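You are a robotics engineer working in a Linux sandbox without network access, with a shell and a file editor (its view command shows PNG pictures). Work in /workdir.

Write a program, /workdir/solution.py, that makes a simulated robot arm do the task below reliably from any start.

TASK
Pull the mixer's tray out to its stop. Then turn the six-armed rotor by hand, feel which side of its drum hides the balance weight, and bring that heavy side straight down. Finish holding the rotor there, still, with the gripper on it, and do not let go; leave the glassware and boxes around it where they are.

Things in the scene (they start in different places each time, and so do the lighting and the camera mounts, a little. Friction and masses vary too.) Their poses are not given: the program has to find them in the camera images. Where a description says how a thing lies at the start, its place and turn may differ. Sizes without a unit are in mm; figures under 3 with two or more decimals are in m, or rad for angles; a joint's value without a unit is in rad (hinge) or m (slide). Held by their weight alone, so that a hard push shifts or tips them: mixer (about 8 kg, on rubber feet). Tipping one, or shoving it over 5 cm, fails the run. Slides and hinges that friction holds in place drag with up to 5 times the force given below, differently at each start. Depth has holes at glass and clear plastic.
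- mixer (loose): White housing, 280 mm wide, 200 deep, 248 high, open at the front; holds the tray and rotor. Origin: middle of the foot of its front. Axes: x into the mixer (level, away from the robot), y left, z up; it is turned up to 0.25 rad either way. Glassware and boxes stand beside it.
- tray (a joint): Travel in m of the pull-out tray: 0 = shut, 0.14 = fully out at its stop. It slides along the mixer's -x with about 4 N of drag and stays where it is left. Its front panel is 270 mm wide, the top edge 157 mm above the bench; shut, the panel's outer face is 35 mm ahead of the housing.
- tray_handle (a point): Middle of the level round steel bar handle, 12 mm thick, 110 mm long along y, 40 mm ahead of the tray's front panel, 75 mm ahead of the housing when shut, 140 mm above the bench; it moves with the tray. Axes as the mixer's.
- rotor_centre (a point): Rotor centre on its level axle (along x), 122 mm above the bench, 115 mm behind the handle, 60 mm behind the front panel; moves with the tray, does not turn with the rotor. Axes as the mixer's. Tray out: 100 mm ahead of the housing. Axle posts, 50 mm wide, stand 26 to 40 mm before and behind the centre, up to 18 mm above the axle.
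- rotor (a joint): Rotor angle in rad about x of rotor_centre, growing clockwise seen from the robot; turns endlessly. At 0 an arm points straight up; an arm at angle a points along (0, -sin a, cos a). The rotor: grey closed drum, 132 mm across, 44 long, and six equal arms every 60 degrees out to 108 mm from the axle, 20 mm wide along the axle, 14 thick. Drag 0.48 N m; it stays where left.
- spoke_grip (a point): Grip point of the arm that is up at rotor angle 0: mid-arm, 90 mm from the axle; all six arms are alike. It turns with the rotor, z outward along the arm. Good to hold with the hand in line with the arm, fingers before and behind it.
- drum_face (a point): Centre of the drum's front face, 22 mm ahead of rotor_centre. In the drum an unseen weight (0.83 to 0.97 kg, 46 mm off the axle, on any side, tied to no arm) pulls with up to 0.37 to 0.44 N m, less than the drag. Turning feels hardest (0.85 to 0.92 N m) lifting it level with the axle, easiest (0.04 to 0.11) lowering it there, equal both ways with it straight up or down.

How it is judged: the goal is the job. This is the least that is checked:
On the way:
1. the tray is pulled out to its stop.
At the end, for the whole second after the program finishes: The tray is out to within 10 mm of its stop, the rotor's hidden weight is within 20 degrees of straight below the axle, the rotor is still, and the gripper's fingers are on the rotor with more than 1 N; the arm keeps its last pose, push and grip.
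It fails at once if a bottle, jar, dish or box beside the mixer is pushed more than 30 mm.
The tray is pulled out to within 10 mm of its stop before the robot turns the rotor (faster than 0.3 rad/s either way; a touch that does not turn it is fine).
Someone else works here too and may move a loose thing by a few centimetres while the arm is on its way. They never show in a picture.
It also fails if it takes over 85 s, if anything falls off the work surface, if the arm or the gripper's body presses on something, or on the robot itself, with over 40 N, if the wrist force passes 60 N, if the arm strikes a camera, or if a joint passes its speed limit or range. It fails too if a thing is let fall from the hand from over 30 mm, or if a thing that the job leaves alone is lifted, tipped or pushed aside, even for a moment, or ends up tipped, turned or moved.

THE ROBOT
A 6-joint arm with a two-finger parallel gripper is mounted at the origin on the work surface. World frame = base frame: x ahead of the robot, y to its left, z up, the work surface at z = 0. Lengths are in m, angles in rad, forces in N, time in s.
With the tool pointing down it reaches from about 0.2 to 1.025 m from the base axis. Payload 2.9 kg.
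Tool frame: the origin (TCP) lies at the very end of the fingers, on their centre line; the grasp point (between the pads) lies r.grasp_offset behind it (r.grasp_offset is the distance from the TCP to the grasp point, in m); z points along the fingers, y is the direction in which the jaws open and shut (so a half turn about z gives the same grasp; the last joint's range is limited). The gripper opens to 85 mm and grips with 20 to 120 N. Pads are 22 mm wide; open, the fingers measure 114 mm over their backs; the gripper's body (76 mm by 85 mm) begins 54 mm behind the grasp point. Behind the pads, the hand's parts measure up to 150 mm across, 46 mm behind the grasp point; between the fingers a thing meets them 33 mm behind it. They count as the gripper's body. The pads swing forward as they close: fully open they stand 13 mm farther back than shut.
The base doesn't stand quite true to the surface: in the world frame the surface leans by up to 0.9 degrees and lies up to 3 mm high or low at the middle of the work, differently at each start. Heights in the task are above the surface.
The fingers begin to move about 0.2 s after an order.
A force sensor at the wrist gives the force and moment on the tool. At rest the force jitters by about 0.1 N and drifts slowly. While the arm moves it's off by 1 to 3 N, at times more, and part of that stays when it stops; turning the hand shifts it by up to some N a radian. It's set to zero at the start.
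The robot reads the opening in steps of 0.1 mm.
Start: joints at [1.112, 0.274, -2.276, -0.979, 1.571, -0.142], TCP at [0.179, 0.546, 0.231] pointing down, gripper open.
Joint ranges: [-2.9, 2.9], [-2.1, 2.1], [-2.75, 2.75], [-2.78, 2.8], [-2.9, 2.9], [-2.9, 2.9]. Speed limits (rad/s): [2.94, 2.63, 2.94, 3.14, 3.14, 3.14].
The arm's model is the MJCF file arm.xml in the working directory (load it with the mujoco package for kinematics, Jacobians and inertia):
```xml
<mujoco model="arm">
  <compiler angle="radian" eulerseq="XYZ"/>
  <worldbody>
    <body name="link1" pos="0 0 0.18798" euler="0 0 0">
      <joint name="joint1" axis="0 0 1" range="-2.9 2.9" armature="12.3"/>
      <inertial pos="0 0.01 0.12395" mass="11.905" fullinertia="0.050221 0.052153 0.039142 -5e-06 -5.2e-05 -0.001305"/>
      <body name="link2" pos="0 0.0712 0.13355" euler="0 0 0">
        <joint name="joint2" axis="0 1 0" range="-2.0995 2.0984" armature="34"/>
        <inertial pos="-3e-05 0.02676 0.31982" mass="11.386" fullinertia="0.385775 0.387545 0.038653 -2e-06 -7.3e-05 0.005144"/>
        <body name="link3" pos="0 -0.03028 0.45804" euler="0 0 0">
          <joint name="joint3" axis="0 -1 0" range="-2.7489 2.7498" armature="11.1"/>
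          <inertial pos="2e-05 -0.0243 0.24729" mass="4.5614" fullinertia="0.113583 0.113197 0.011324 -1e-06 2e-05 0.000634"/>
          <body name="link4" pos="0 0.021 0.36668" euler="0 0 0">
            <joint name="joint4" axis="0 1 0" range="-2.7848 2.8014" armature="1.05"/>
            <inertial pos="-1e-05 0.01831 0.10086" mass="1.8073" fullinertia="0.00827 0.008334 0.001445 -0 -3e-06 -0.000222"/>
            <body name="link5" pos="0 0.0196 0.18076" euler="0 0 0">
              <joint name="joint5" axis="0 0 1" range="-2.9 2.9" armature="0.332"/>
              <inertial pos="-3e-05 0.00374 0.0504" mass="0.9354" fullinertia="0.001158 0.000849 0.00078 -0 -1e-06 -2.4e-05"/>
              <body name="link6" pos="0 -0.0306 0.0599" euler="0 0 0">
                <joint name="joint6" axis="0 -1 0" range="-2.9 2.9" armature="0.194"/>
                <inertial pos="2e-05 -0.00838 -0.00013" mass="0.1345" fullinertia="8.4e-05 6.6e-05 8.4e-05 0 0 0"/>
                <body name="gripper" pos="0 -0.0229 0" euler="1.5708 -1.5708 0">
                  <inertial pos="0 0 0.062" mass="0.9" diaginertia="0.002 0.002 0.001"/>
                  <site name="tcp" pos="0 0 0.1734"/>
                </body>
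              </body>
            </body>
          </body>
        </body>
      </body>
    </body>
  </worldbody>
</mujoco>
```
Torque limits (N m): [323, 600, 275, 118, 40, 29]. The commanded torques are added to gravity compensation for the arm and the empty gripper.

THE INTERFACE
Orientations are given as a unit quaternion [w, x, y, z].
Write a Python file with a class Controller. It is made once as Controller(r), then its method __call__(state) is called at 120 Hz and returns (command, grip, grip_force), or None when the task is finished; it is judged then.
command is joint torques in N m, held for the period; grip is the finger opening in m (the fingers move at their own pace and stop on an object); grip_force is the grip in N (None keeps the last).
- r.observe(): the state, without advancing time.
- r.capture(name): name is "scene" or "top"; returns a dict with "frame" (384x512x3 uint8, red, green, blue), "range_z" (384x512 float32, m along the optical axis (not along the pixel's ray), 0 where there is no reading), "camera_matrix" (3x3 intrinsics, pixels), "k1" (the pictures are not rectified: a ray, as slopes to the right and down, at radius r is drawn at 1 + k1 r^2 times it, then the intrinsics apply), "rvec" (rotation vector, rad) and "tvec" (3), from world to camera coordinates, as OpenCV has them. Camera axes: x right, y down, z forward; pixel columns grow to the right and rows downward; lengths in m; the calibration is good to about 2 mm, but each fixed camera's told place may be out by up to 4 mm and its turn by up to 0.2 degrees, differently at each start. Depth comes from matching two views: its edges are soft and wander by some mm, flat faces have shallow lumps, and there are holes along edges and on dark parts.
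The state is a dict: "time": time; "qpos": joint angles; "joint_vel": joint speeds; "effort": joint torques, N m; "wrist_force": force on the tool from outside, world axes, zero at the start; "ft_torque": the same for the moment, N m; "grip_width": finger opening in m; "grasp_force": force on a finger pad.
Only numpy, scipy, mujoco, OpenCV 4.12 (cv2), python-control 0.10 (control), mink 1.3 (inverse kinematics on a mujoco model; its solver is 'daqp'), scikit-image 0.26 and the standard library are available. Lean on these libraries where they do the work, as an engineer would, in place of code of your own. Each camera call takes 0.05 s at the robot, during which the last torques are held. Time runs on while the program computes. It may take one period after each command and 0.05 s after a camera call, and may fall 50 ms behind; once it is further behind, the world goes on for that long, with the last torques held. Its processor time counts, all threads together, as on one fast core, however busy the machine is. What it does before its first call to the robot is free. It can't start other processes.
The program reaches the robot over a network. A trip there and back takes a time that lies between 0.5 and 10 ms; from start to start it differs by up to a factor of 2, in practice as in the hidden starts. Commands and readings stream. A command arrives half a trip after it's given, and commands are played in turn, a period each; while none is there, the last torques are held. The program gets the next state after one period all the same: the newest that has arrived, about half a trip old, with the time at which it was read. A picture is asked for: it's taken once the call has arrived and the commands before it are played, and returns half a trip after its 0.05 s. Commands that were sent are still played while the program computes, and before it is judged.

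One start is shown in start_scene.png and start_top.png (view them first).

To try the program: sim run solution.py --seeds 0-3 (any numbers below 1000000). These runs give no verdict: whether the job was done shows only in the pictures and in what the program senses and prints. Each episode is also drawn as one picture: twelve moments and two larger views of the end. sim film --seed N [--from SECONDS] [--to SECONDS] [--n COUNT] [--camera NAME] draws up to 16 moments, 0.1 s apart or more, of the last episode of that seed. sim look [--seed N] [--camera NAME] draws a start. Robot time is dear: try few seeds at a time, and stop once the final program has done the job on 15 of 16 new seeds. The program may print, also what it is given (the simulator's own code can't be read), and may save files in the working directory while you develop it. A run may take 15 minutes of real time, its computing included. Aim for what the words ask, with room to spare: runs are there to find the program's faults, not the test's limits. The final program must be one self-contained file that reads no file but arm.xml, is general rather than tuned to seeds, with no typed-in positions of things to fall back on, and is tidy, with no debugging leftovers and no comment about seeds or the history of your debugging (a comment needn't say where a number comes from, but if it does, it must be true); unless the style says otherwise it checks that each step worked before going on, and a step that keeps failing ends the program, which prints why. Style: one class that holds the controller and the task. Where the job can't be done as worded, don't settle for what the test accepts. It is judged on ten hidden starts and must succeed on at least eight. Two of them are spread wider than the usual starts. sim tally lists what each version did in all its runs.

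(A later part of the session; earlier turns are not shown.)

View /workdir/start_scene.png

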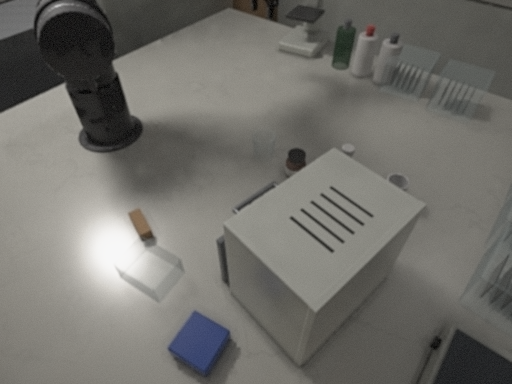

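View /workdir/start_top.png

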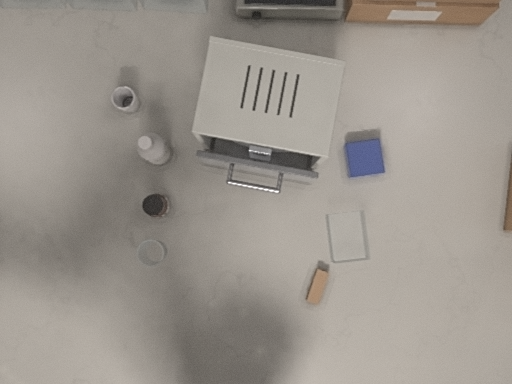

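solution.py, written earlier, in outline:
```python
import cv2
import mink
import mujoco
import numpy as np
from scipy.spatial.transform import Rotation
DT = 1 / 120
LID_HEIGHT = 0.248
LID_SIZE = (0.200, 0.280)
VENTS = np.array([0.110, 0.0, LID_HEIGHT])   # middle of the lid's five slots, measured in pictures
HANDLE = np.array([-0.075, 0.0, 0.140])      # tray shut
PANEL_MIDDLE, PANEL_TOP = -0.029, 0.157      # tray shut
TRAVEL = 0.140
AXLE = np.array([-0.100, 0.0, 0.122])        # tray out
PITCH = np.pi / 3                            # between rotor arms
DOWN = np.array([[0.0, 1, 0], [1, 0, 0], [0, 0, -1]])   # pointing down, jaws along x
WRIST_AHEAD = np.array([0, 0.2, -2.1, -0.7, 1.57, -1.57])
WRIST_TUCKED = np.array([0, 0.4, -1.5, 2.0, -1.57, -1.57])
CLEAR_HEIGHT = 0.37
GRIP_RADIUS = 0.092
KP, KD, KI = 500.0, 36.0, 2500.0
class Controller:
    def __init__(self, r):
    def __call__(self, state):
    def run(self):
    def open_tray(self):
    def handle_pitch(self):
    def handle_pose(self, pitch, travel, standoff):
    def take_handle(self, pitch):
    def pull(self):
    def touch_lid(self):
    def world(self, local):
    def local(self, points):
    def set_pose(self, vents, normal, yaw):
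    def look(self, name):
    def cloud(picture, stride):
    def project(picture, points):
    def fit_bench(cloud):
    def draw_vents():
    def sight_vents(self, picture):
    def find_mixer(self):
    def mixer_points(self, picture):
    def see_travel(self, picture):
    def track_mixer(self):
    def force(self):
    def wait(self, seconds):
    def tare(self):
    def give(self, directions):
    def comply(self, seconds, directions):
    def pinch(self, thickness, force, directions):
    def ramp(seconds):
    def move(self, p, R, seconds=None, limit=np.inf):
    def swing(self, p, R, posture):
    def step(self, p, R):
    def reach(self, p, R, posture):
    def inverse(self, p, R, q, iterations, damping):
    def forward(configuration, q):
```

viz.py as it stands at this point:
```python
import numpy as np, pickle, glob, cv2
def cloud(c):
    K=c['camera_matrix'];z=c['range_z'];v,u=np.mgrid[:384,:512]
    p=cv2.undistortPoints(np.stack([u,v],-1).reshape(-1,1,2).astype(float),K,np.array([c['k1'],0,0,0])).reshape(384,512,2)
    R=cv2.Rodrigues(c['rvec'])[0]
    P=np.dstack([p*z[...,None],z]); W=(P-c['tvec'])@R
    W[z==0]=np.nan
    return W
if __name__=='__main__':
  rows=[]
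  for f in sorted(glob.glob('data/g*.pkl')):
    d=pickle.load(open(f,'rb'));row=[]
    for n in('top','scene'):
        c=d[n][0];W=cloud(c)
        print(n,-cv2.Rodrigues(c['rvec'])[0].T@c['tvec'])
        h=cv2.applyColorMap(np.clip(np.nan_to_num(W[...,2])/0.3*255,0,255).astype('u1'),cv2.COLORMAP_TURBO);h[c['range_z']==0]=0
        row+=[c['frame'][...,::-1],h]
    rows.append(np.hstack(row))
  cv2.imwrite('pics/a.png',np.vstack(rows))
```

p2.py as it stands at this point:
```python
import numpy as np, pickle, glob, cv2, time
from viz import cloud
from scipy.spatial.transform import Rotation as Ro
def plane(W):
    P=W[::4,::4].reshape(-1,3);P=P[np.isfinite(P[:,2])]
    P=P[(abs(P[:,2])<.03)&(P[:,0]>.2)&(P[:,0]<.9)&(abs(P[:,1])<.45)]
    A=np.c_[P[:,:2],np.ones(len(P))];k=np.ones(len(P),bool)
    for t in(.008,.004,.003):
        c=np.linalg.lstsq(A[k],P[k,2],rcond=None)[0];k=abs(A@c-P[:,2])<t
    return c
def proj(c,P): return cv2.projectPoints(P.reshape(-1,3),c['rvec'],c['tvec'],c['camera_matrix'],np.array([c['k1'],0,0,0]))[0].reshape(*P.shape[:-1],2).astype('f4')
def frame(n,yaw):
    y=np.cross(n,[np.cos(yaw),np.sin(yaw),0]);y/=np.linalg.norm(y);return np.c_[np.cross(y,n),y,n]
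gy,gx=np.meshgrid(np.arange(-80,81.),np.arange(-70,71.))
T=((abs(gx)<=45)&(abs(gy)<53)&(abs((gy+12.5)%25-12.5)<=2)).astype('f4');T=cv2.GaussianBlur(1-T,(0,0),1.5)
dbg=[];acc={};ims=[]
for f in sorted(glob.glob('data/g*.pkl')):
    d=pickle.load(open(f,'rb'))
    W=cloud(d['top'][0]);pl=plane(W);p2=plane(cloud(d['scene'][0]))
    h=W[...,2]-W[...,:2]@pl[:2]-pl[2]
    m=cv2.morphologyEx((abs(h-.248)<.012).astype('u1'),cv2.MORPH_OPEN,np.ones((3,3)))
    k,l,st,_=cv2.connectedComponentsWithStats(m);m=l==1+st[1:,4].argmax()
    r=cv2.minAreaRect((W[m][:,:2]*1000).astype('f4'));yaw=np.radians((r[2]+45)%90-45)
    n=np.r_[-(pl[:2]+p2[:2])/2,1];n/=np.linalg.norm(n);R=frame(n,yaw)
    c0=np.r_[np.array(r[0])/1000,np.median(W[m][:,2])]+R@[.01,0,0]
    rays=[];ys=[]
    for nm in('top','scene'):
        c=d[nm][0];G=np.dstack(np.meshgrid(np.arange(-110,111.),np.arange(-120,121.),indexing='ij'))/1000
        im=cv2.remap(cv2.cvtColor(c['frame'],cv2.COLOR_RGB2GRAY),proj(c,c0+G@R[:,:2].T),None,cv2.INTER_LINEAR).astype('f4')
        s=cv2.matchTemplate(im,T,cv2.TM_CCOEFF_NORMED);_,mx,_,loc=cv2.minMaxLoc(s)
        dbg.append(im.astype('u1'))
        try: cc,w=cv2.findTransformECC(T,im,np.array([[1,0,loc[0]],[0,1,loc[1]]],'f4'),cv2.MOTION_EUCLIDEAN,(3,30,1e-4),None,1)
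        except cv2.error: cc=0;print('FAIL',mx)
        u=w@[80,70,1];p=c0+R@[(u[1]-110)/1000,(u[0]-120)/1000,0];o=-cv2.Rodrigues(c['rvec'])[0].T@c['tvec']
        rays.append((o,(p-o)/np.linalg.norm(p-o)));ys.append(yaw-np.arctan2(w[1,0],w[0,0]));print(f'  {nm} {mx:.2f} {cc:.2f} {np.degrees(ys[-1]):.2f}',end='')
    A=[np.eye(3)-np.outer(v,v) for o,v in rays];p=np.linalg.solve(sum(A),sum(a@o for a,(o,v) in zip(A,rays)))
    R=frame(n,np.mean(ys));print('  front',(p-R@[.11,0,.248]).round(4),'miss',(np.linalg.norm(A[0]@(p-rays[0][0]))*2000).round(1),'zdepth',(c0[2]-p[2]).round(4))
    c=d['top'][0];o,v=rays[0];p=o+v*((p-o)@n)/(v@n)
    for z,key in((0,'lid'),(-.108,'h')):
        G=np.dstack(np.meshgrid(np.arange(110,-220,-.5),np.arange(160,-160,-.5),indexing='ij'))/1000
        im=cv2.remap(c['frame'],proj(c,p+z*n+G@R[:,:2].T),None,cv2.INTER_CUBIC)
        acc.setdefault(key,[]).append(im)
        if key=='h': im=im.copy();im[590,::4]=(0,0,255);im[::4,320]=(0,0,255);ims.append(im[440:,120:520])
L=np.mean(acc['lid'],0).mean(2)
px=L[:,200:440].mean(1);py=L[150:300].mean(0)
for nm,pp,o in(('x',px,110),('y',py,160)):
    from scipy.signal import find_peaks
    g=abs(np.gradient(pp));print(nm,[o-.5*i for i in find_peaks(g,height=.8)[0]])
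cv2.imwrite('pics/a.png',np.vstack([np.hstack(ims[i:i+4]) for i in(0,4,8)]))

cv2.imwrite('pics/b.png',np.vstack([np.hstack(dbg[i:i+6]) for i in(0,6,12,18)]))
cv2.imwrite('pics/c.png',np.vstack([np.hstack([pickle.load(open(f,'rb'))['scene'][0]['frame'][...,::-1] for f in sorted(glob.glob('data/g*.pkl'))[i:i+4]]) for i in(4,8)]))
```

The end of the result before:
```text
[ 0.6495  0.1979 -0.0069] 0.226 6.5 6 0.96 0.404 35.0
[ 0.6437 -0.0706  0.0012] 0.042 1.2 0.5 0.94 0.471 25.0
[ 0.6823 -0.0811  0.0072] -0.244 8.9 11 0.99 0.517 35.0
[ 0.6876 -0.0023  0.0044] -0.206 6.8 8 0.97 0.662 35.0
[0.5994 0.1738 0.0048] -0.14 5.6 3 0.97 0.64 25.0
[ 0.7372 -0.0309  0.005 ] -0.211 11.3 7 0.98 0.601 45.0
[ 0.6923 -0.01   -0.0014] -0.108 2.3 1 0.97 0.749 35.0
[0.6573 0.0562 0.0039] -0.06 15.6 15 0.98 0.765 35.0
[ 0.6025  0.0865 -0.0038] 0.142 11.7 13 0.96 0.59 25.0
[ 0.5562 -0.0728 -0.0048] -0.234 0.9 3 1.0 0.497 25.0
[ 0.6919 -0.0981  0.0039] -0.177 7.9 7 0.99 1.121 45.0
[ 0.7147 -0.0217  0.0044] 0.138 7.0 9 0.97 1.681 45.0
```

```bash
cd /workdir; OMP_NUM_THREADS=1 OPENBLAS_NUM_THREADS=1 python -m cProfile -s tottime t1.py | sed -n 13,28p; cat solution.py devtail.py > dev.py; sim run dev.py --seeds 9
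```

```text
         677308 function calls (661191 primitive calls) in 13.322 seconds

   Ordered by: internal time

   ncalls  tottime  percall  cumtime  percall filename:lineno(function)
       36    6.474    0.180   10.393    0.289 solution.py:168(cloud)
       96    3.446    0.036    3.447    0.036 _shape_base_impl.py:676(dstack)
       24    0.442    0.018    0.476    0.020 solution.py:176(project)
       36    0.265    0.007    0.265    0.007 {undistortPoints}
       24    0.238    0.010    0.238    0.010 {findTransformECC}
       28    0.233    0.008    0.233    0.008 {matchTemplate}
      864    0.189    0.000    0.189    0.000 {method 'read' of '_io.BufferedReader' objects}
    81/78    0.120    0.001    0.125    0.002 {built-in method _imp.create_dynamic}
       72    0.113    0.002    0.116    0.002 numeric.py:1779(indices)
       12    0.101    0.008    9.892    0.824 solution.py:260(mixer_points)
       72    0.101    0.001    0.217    0.003 _index_tricks_impl.py:147(__getitem__)
seed 9: ran (24.29 s, 0.44 s of it while the program computed)
  peaks (forces smoothed over 0.04 s; joint_speed as a share of its limit): {'wrist_N': 28.1, 'joint_speed': 0.67}
  printed:
    top 0.99 [0.0025 0.0011 0.    ]
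    scene 0.97 [-0.0024 -0.0017  0.    ]
    top 0.99 [0.0025 0.0014 0.    ]
    scene 0.97 [-0.0023 -0.0014  0.    ]
    pinch 0.010285 42.80632674694061
    pull 0.13420219359635888 -0.002111392045629823 9.73392005662591
    top 0.99 [0.0031 0.0012 0.    ]
    scene 0.97 [-0.002  -0.0016  0.    ]
    lid -0.006252430453354872
    data/run_22478_3298.pkl origin [ 0.716 -0.022 -0.002] yaw 0.14 travel 0.0079
seed 9 drawn, picture: /workdir/pics/film_13_9.png
1 run
```

View /workdir/pics/film_13_9.png

```bash
cd /workdir; python -c "import matplotlib" ; cat > pl.py <<'E'
import pickle,sys,numpy as np,cv2
def load(f):
    d=pickle.load(open(f,'rb'));L=d['log']
    n=dict(t=0,q=slice(1,7),v=slice(7,13),eff=slice(13,19),F=slice(19,22),M=slice(22,25),w=25,gf=26,qr=slice(27,33),u=slice(33,39),p=slice(39,42),pr=slice(42,45),R=slice(45,54),z=slice(54,60),cpu=60)
    d.update({k:L[:,v] for k,v in n.items()});d['R']=d['R'].reshape(-1,3,3);return d
def plot(t,series,out='pics/a.png',W=1800,H=220):
    ims=[];cols=[(0,0,220),(0,160,0),(220,0,0),(0,160,200),(180,0,180),(0,0,0)]
    for name,Y in series:
        Y=np.array(Y).reshape(len(t),-1);im=np.full((H,W,3),255,'u1');lo,hi=np.nanmin(Y),np.nanmax(Y)+1e-9
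        X=60+(t-t[0])/(t[-1]-t[0])*(W-70);f=lambda y:H-15-(y-lo)/(hi-lo)*(H-30)
        st=1 if t[-1]-t[0]<35 else 2
        for s in np.arange(np.ceil(t[0]),t[-1],st):
            x=int(np.interp(s,t,X));cv2.line(im,(x,0),(x,H),(225,)*3);cv2.putText(im,'%g'%s,(x,H-2),0,.4,(0,0,0))
        for y in np.linspace(lo,hi,5): cv2.line(im,(60,int(f(y))),(W,int(f(y))),(235,)*3);cv2.putText(im,'%.3g'%y,(0,int(f(y))+4),0,.4,(0,0,0))
        if lo<0<hi: cv2.line(im,(60,int(f(0))),(W,int(f(0))),(150,)*3)
        for i in range(Y.shape[1]): cv2.polylines(im,[np.c_[X,f(Y[:,i])].astype('i4')],False,cols[i%6])
        cv2.putText(im,name,(70,14),0,.5,(0,0,0));ims.append(im)
    cv2.imwrite(out,np.vstack(ims))
if __name__=='__main__':
    d=load(sys.argv[1]);t=d['t'];k=(t>float(sys.argv[2]))&(t<float(sys.argv[3]));A=d['axes']
    plot(t[k],[('pos',((d['p']-d['origin'])@A)[k]),('err mm',np.clip((d['pr']-d['p'])@A*1000,-4,4)[k]),('F',(d['F']@A)[k]),('M',(d['M']@A)[k]),('u',d['u'][k]),('qerr mrad',np.clip((d['qr']-d['q']-d['v']/60)[k]*1e3,-20,20)),('grip',np.c_[d['w']*1000,d['gf']][k])])
    print('cpu ms',np.percentile(d['cpu'],[50,99,100])*1e3)
E
python pl.py data/run_22478_3298.pkl 0 99
```

View /workdir/pics/a.png

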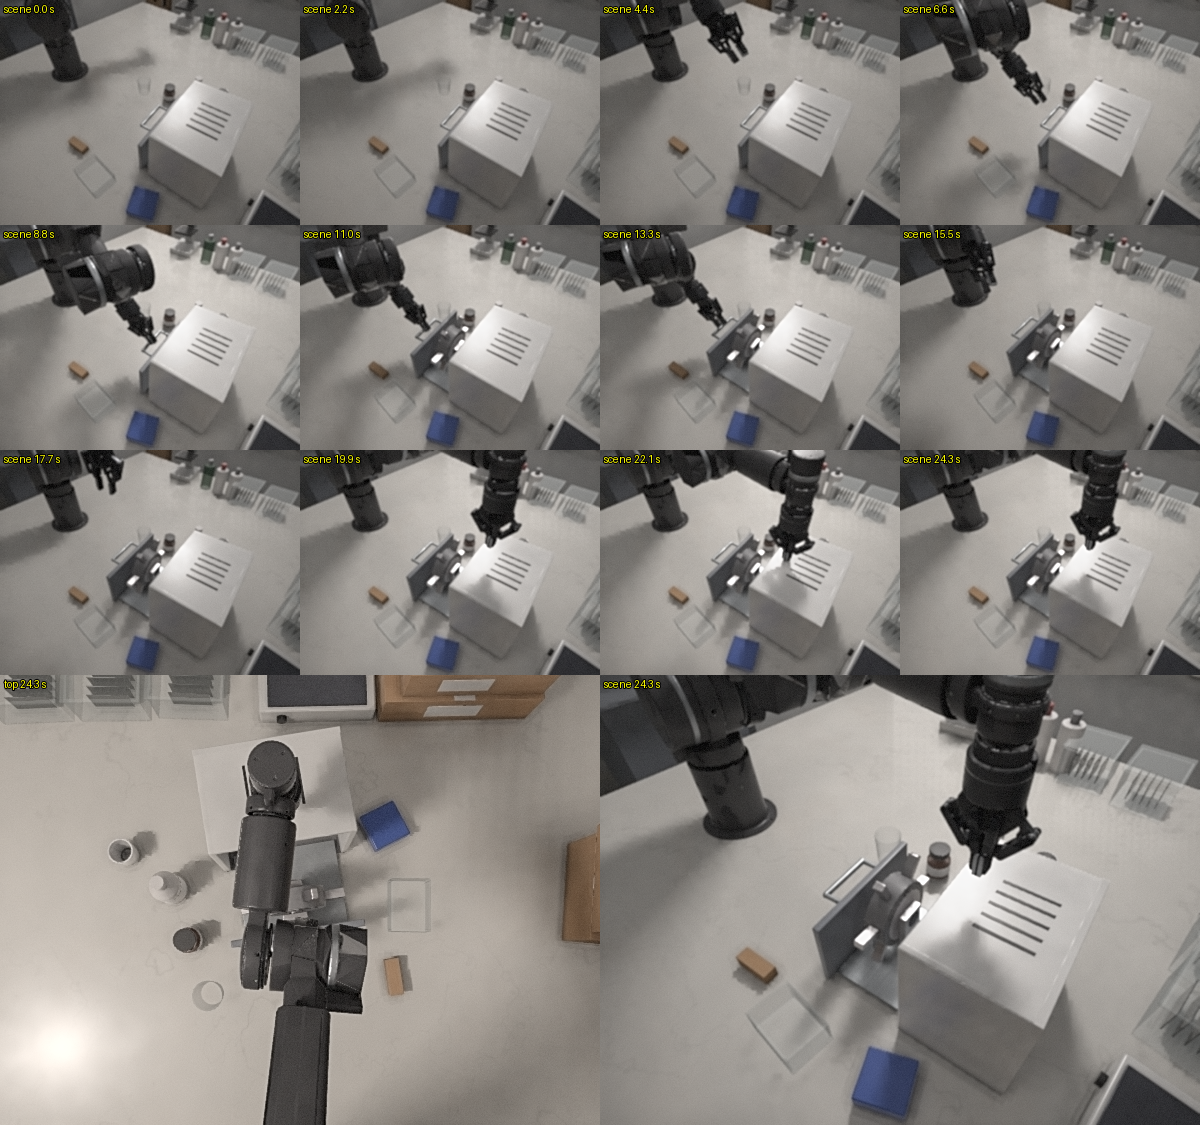

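```text
cpu ms [   0.            1.92730672 1011.737889  ]
```

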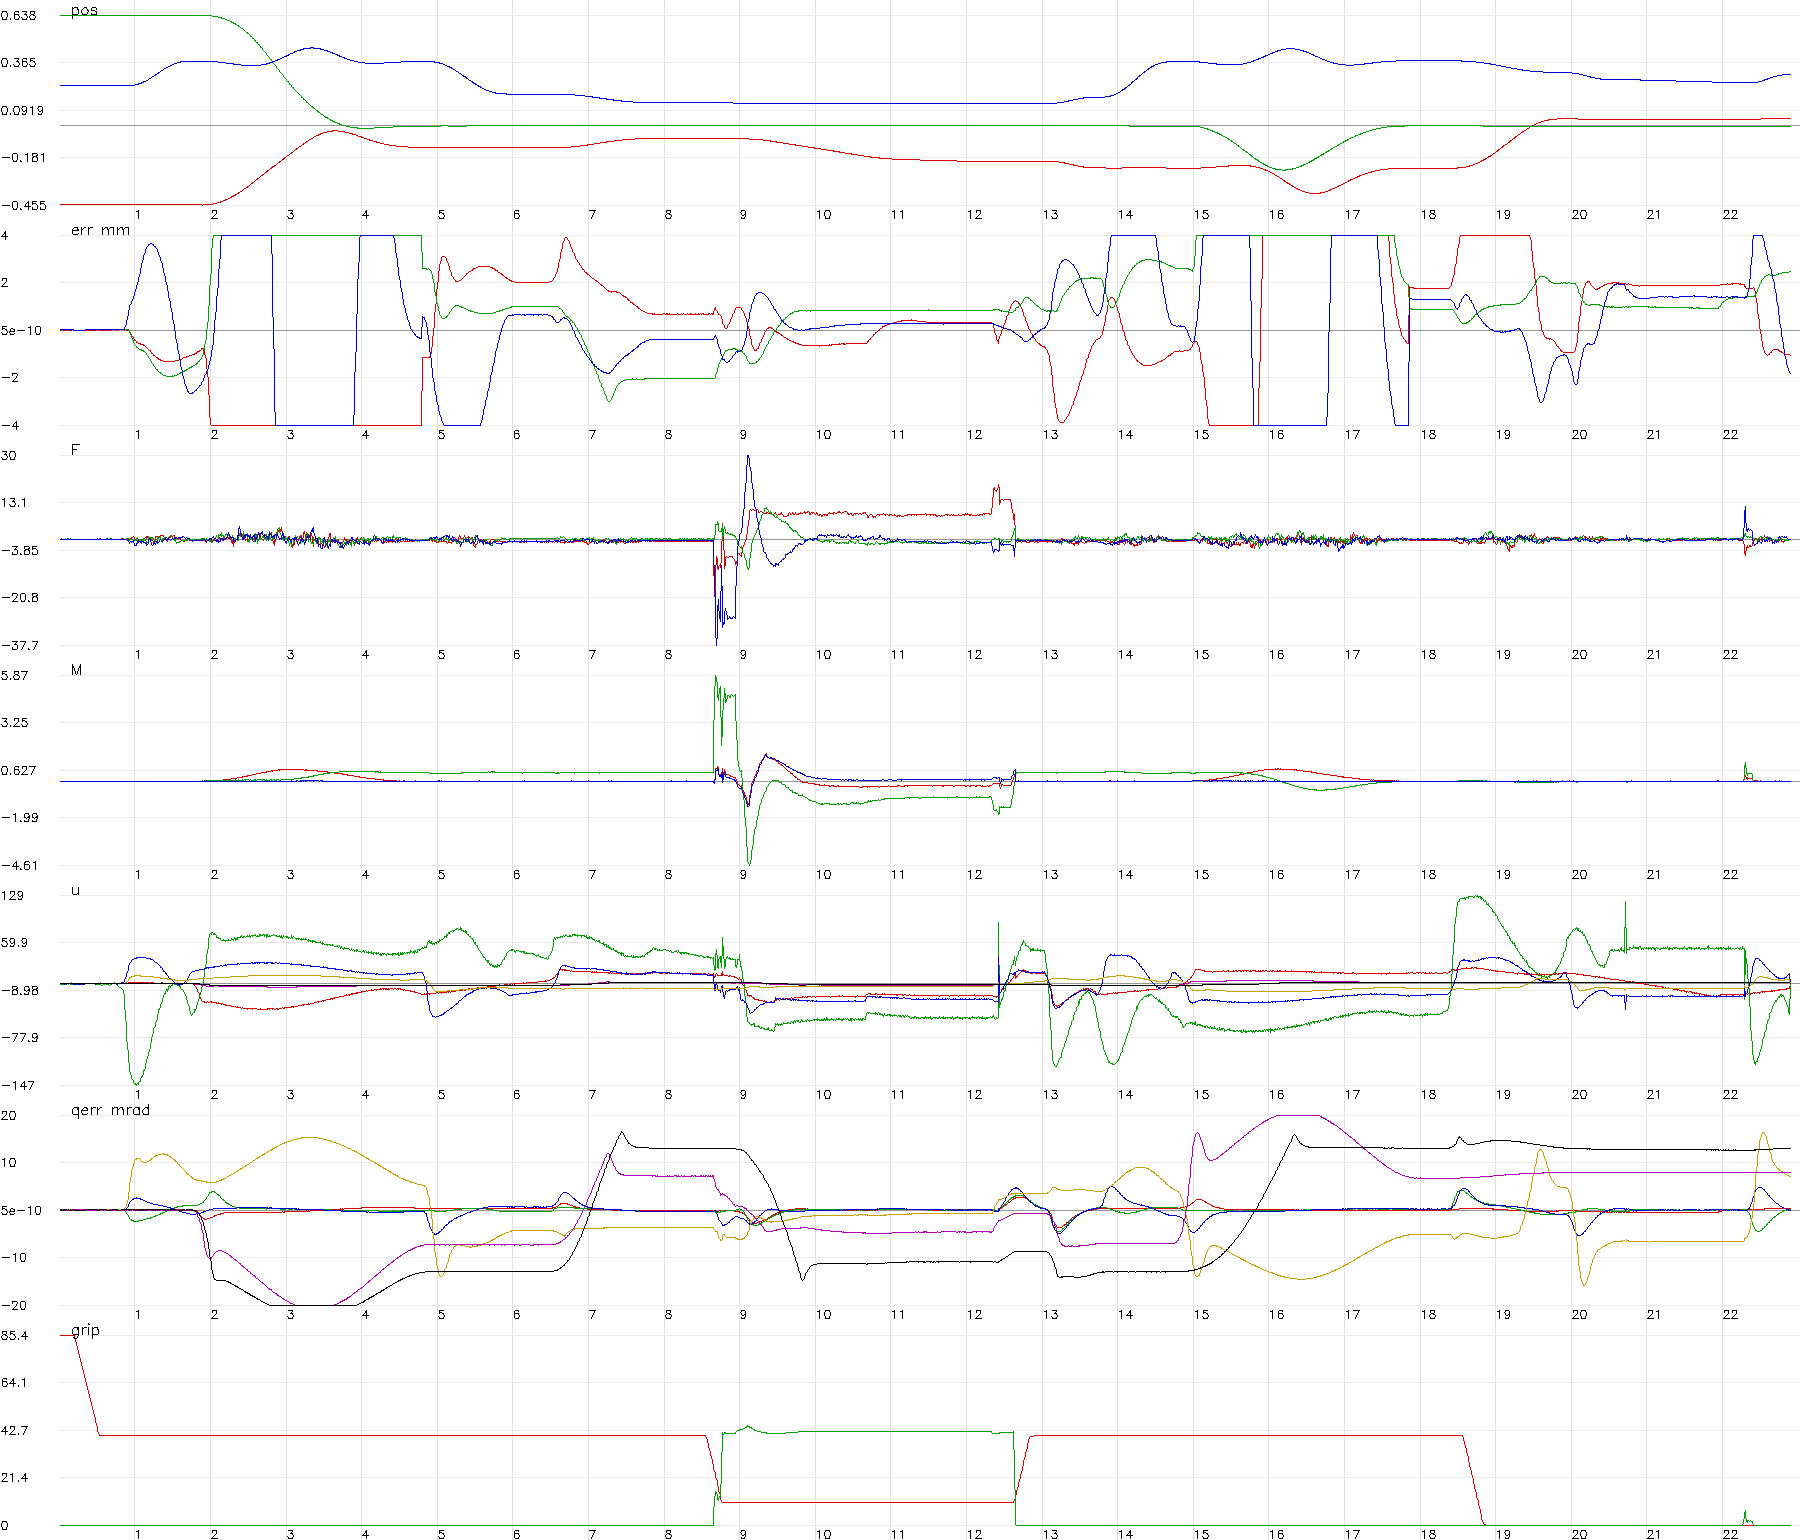

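```bash
cd /workdir; cat > fr.py <<'E'
from pl import *
import mujoco
from scipy.signal import savgol_filter as sg
d=load(sys.argv[1]);m=mujoco.MjModel.from_xml_path('arm.xml');D=mujoco.MjData(m);m.opt.disableflags|=1
a=sg(d['v'],15,2,deriv=1,delta=1/120,axis=0);v=sg(d['v'],9,2,axis=0);u=sg(np.roll(d['u'],1,0),15,2,axis=0)
res=[];G=[]
for i in range(len(a)):
    D.qpos=d['q'][i];D.qvel=0;D.qacc=0;mujoco.mj_inverse(m,D);g=D.qfrc_inverse.copy();D.qvel=v[i];D.qacc=a[i];mujoco.mj_inverse(m,D);res.append(u[i]-D.qfrc_inverse+g);G.append(g)
res=np.array(res);G=np.array(G);free=(d['gf']<.1)
ims=[]
for j in range(6):
    k=free&(abs(v[:,j])>.02);s=np.sign(v[k,j]);A=np.c_[s,v[k,j],s*abs(G[k,j]),np.ones(k.sum())]
    c=np.linalg.lstsq(A,res[k,j],rcond=None)[0];c2=np.linalg.lstsq(A[:,[0,1]],res[k,j],rcond=None)[0];print(j,c.round(3),np.std(A@c-res[k,j]).round(2),c2.round(2),np.std(A[:,:2]@c2-res[k,j]).round(2))
    im=np.full((400,600,3),255,'u1');x=np.sign(v[free,j])*np.sqrt(abs(v[free,j]));y=res[free,j];ym=np.percentile(abs(y),99.5)*1.1
    for X,Y in zip(x,y): cv2.circle(im,(int(300+X*200),int(200-Y/ym*200)),1,(0,0,0))
    cv2.putText(im,'%.1f'%ym,(5,15),0,.5,(0,0,255));ims.append(im)
cv2.imwrite('pics/b.png',np.vstack([np.hstack(ims[:3]),np.hstack(ims[3:])]))
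# sensor
t=d['t'];k=free&(np.linalg.norm(d['F'],axis=1)<6)&(t<22)
z=d['R'][:,:,2];gm=np.cross(z,[0,0,-1.]);c=np.linalg.lstsq(gm[k].reshape(-1,1),d['M'][k].ravel(),rcond=None)[0];print('grav moment',c)
Mr=d['M']-c*gm
plot(t,[('F',d['F']*k[:,None]),('M res',np.clip(Mr*k[:,None],-.15,.15)),('z',z)])
k=(t>9)&(t<12.6);print('lever',np.linalg.lstsq(np.cross(z,d['F'])[k].reshape(-1,1),Mr[k].ravel(),rcond=None)[0])
E
python fr.py data/run_22478_3298.pkl; cat > rv.py <<'E'
from pl import *
from solution import *
rows=[]
for f in sys.argv[1:]:
  d=load(f);row=[]
  for nm,t,p,o,A in d['pics'][-2:]:
    uv=Controller.project(p,d['origin']+d['axes']@AXLE).astype(int);s=np.s_[max(uv[1]-70,0):uv[1]+70,max(uv[0]-70,0):uv[0]+70]
    W=(Controller.cloud(p,1)-d['origin'])@d['axes'];h=cv2.applyColorMap(np.clip(np.nan_to_num(W[...,2])/.25*255,0,255).astype('u1'),cv2.COLORMAP_TURBO);h[p['range_z']==0]=0
    row+=[cv2.resize(p['frame'][s][...,::-1],(490,490),interpolation=cv2.INTER_CUBIC),cv2.resize(h[s],(490,490),interpolation=0)]
  rows.append(np.hstack(row))
cv2.imwrite('pics/c.png',np.vstack(rows))
E
python rv.py data/run_22478_3298.pkl
```

View /workdir/pics/a.png

View /workdir/pics/b.png

View /workdir/pics/c.png

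```text
0 [16.014 15.291  0.    -0.078] 0.2 [15.95 15.49] 0.21
1 [45.787 45.755  0.08  -0.237] 0.98 [49.9  43.59] 1.46
2 [16.825 14.558  0.043 -0.024] 0.4 [17.76 14.77] 0.44
3 [6.079e+00 3.175e+00 5.100e-02 1.000e-03] 0.09 [6.38 3.08] 0.11
4 [2.268e+00 1.061e+00 6.700e-02 1.000e-03] 0.03 [2.28 1.07] 0.03
5 [ 1.858e+00  8.810e-01  2.190e+01 -2.000e-03] 0.03 [1.86 0.88] 0.03
grav moment [0.68602394]
lever [0.21956793]
```

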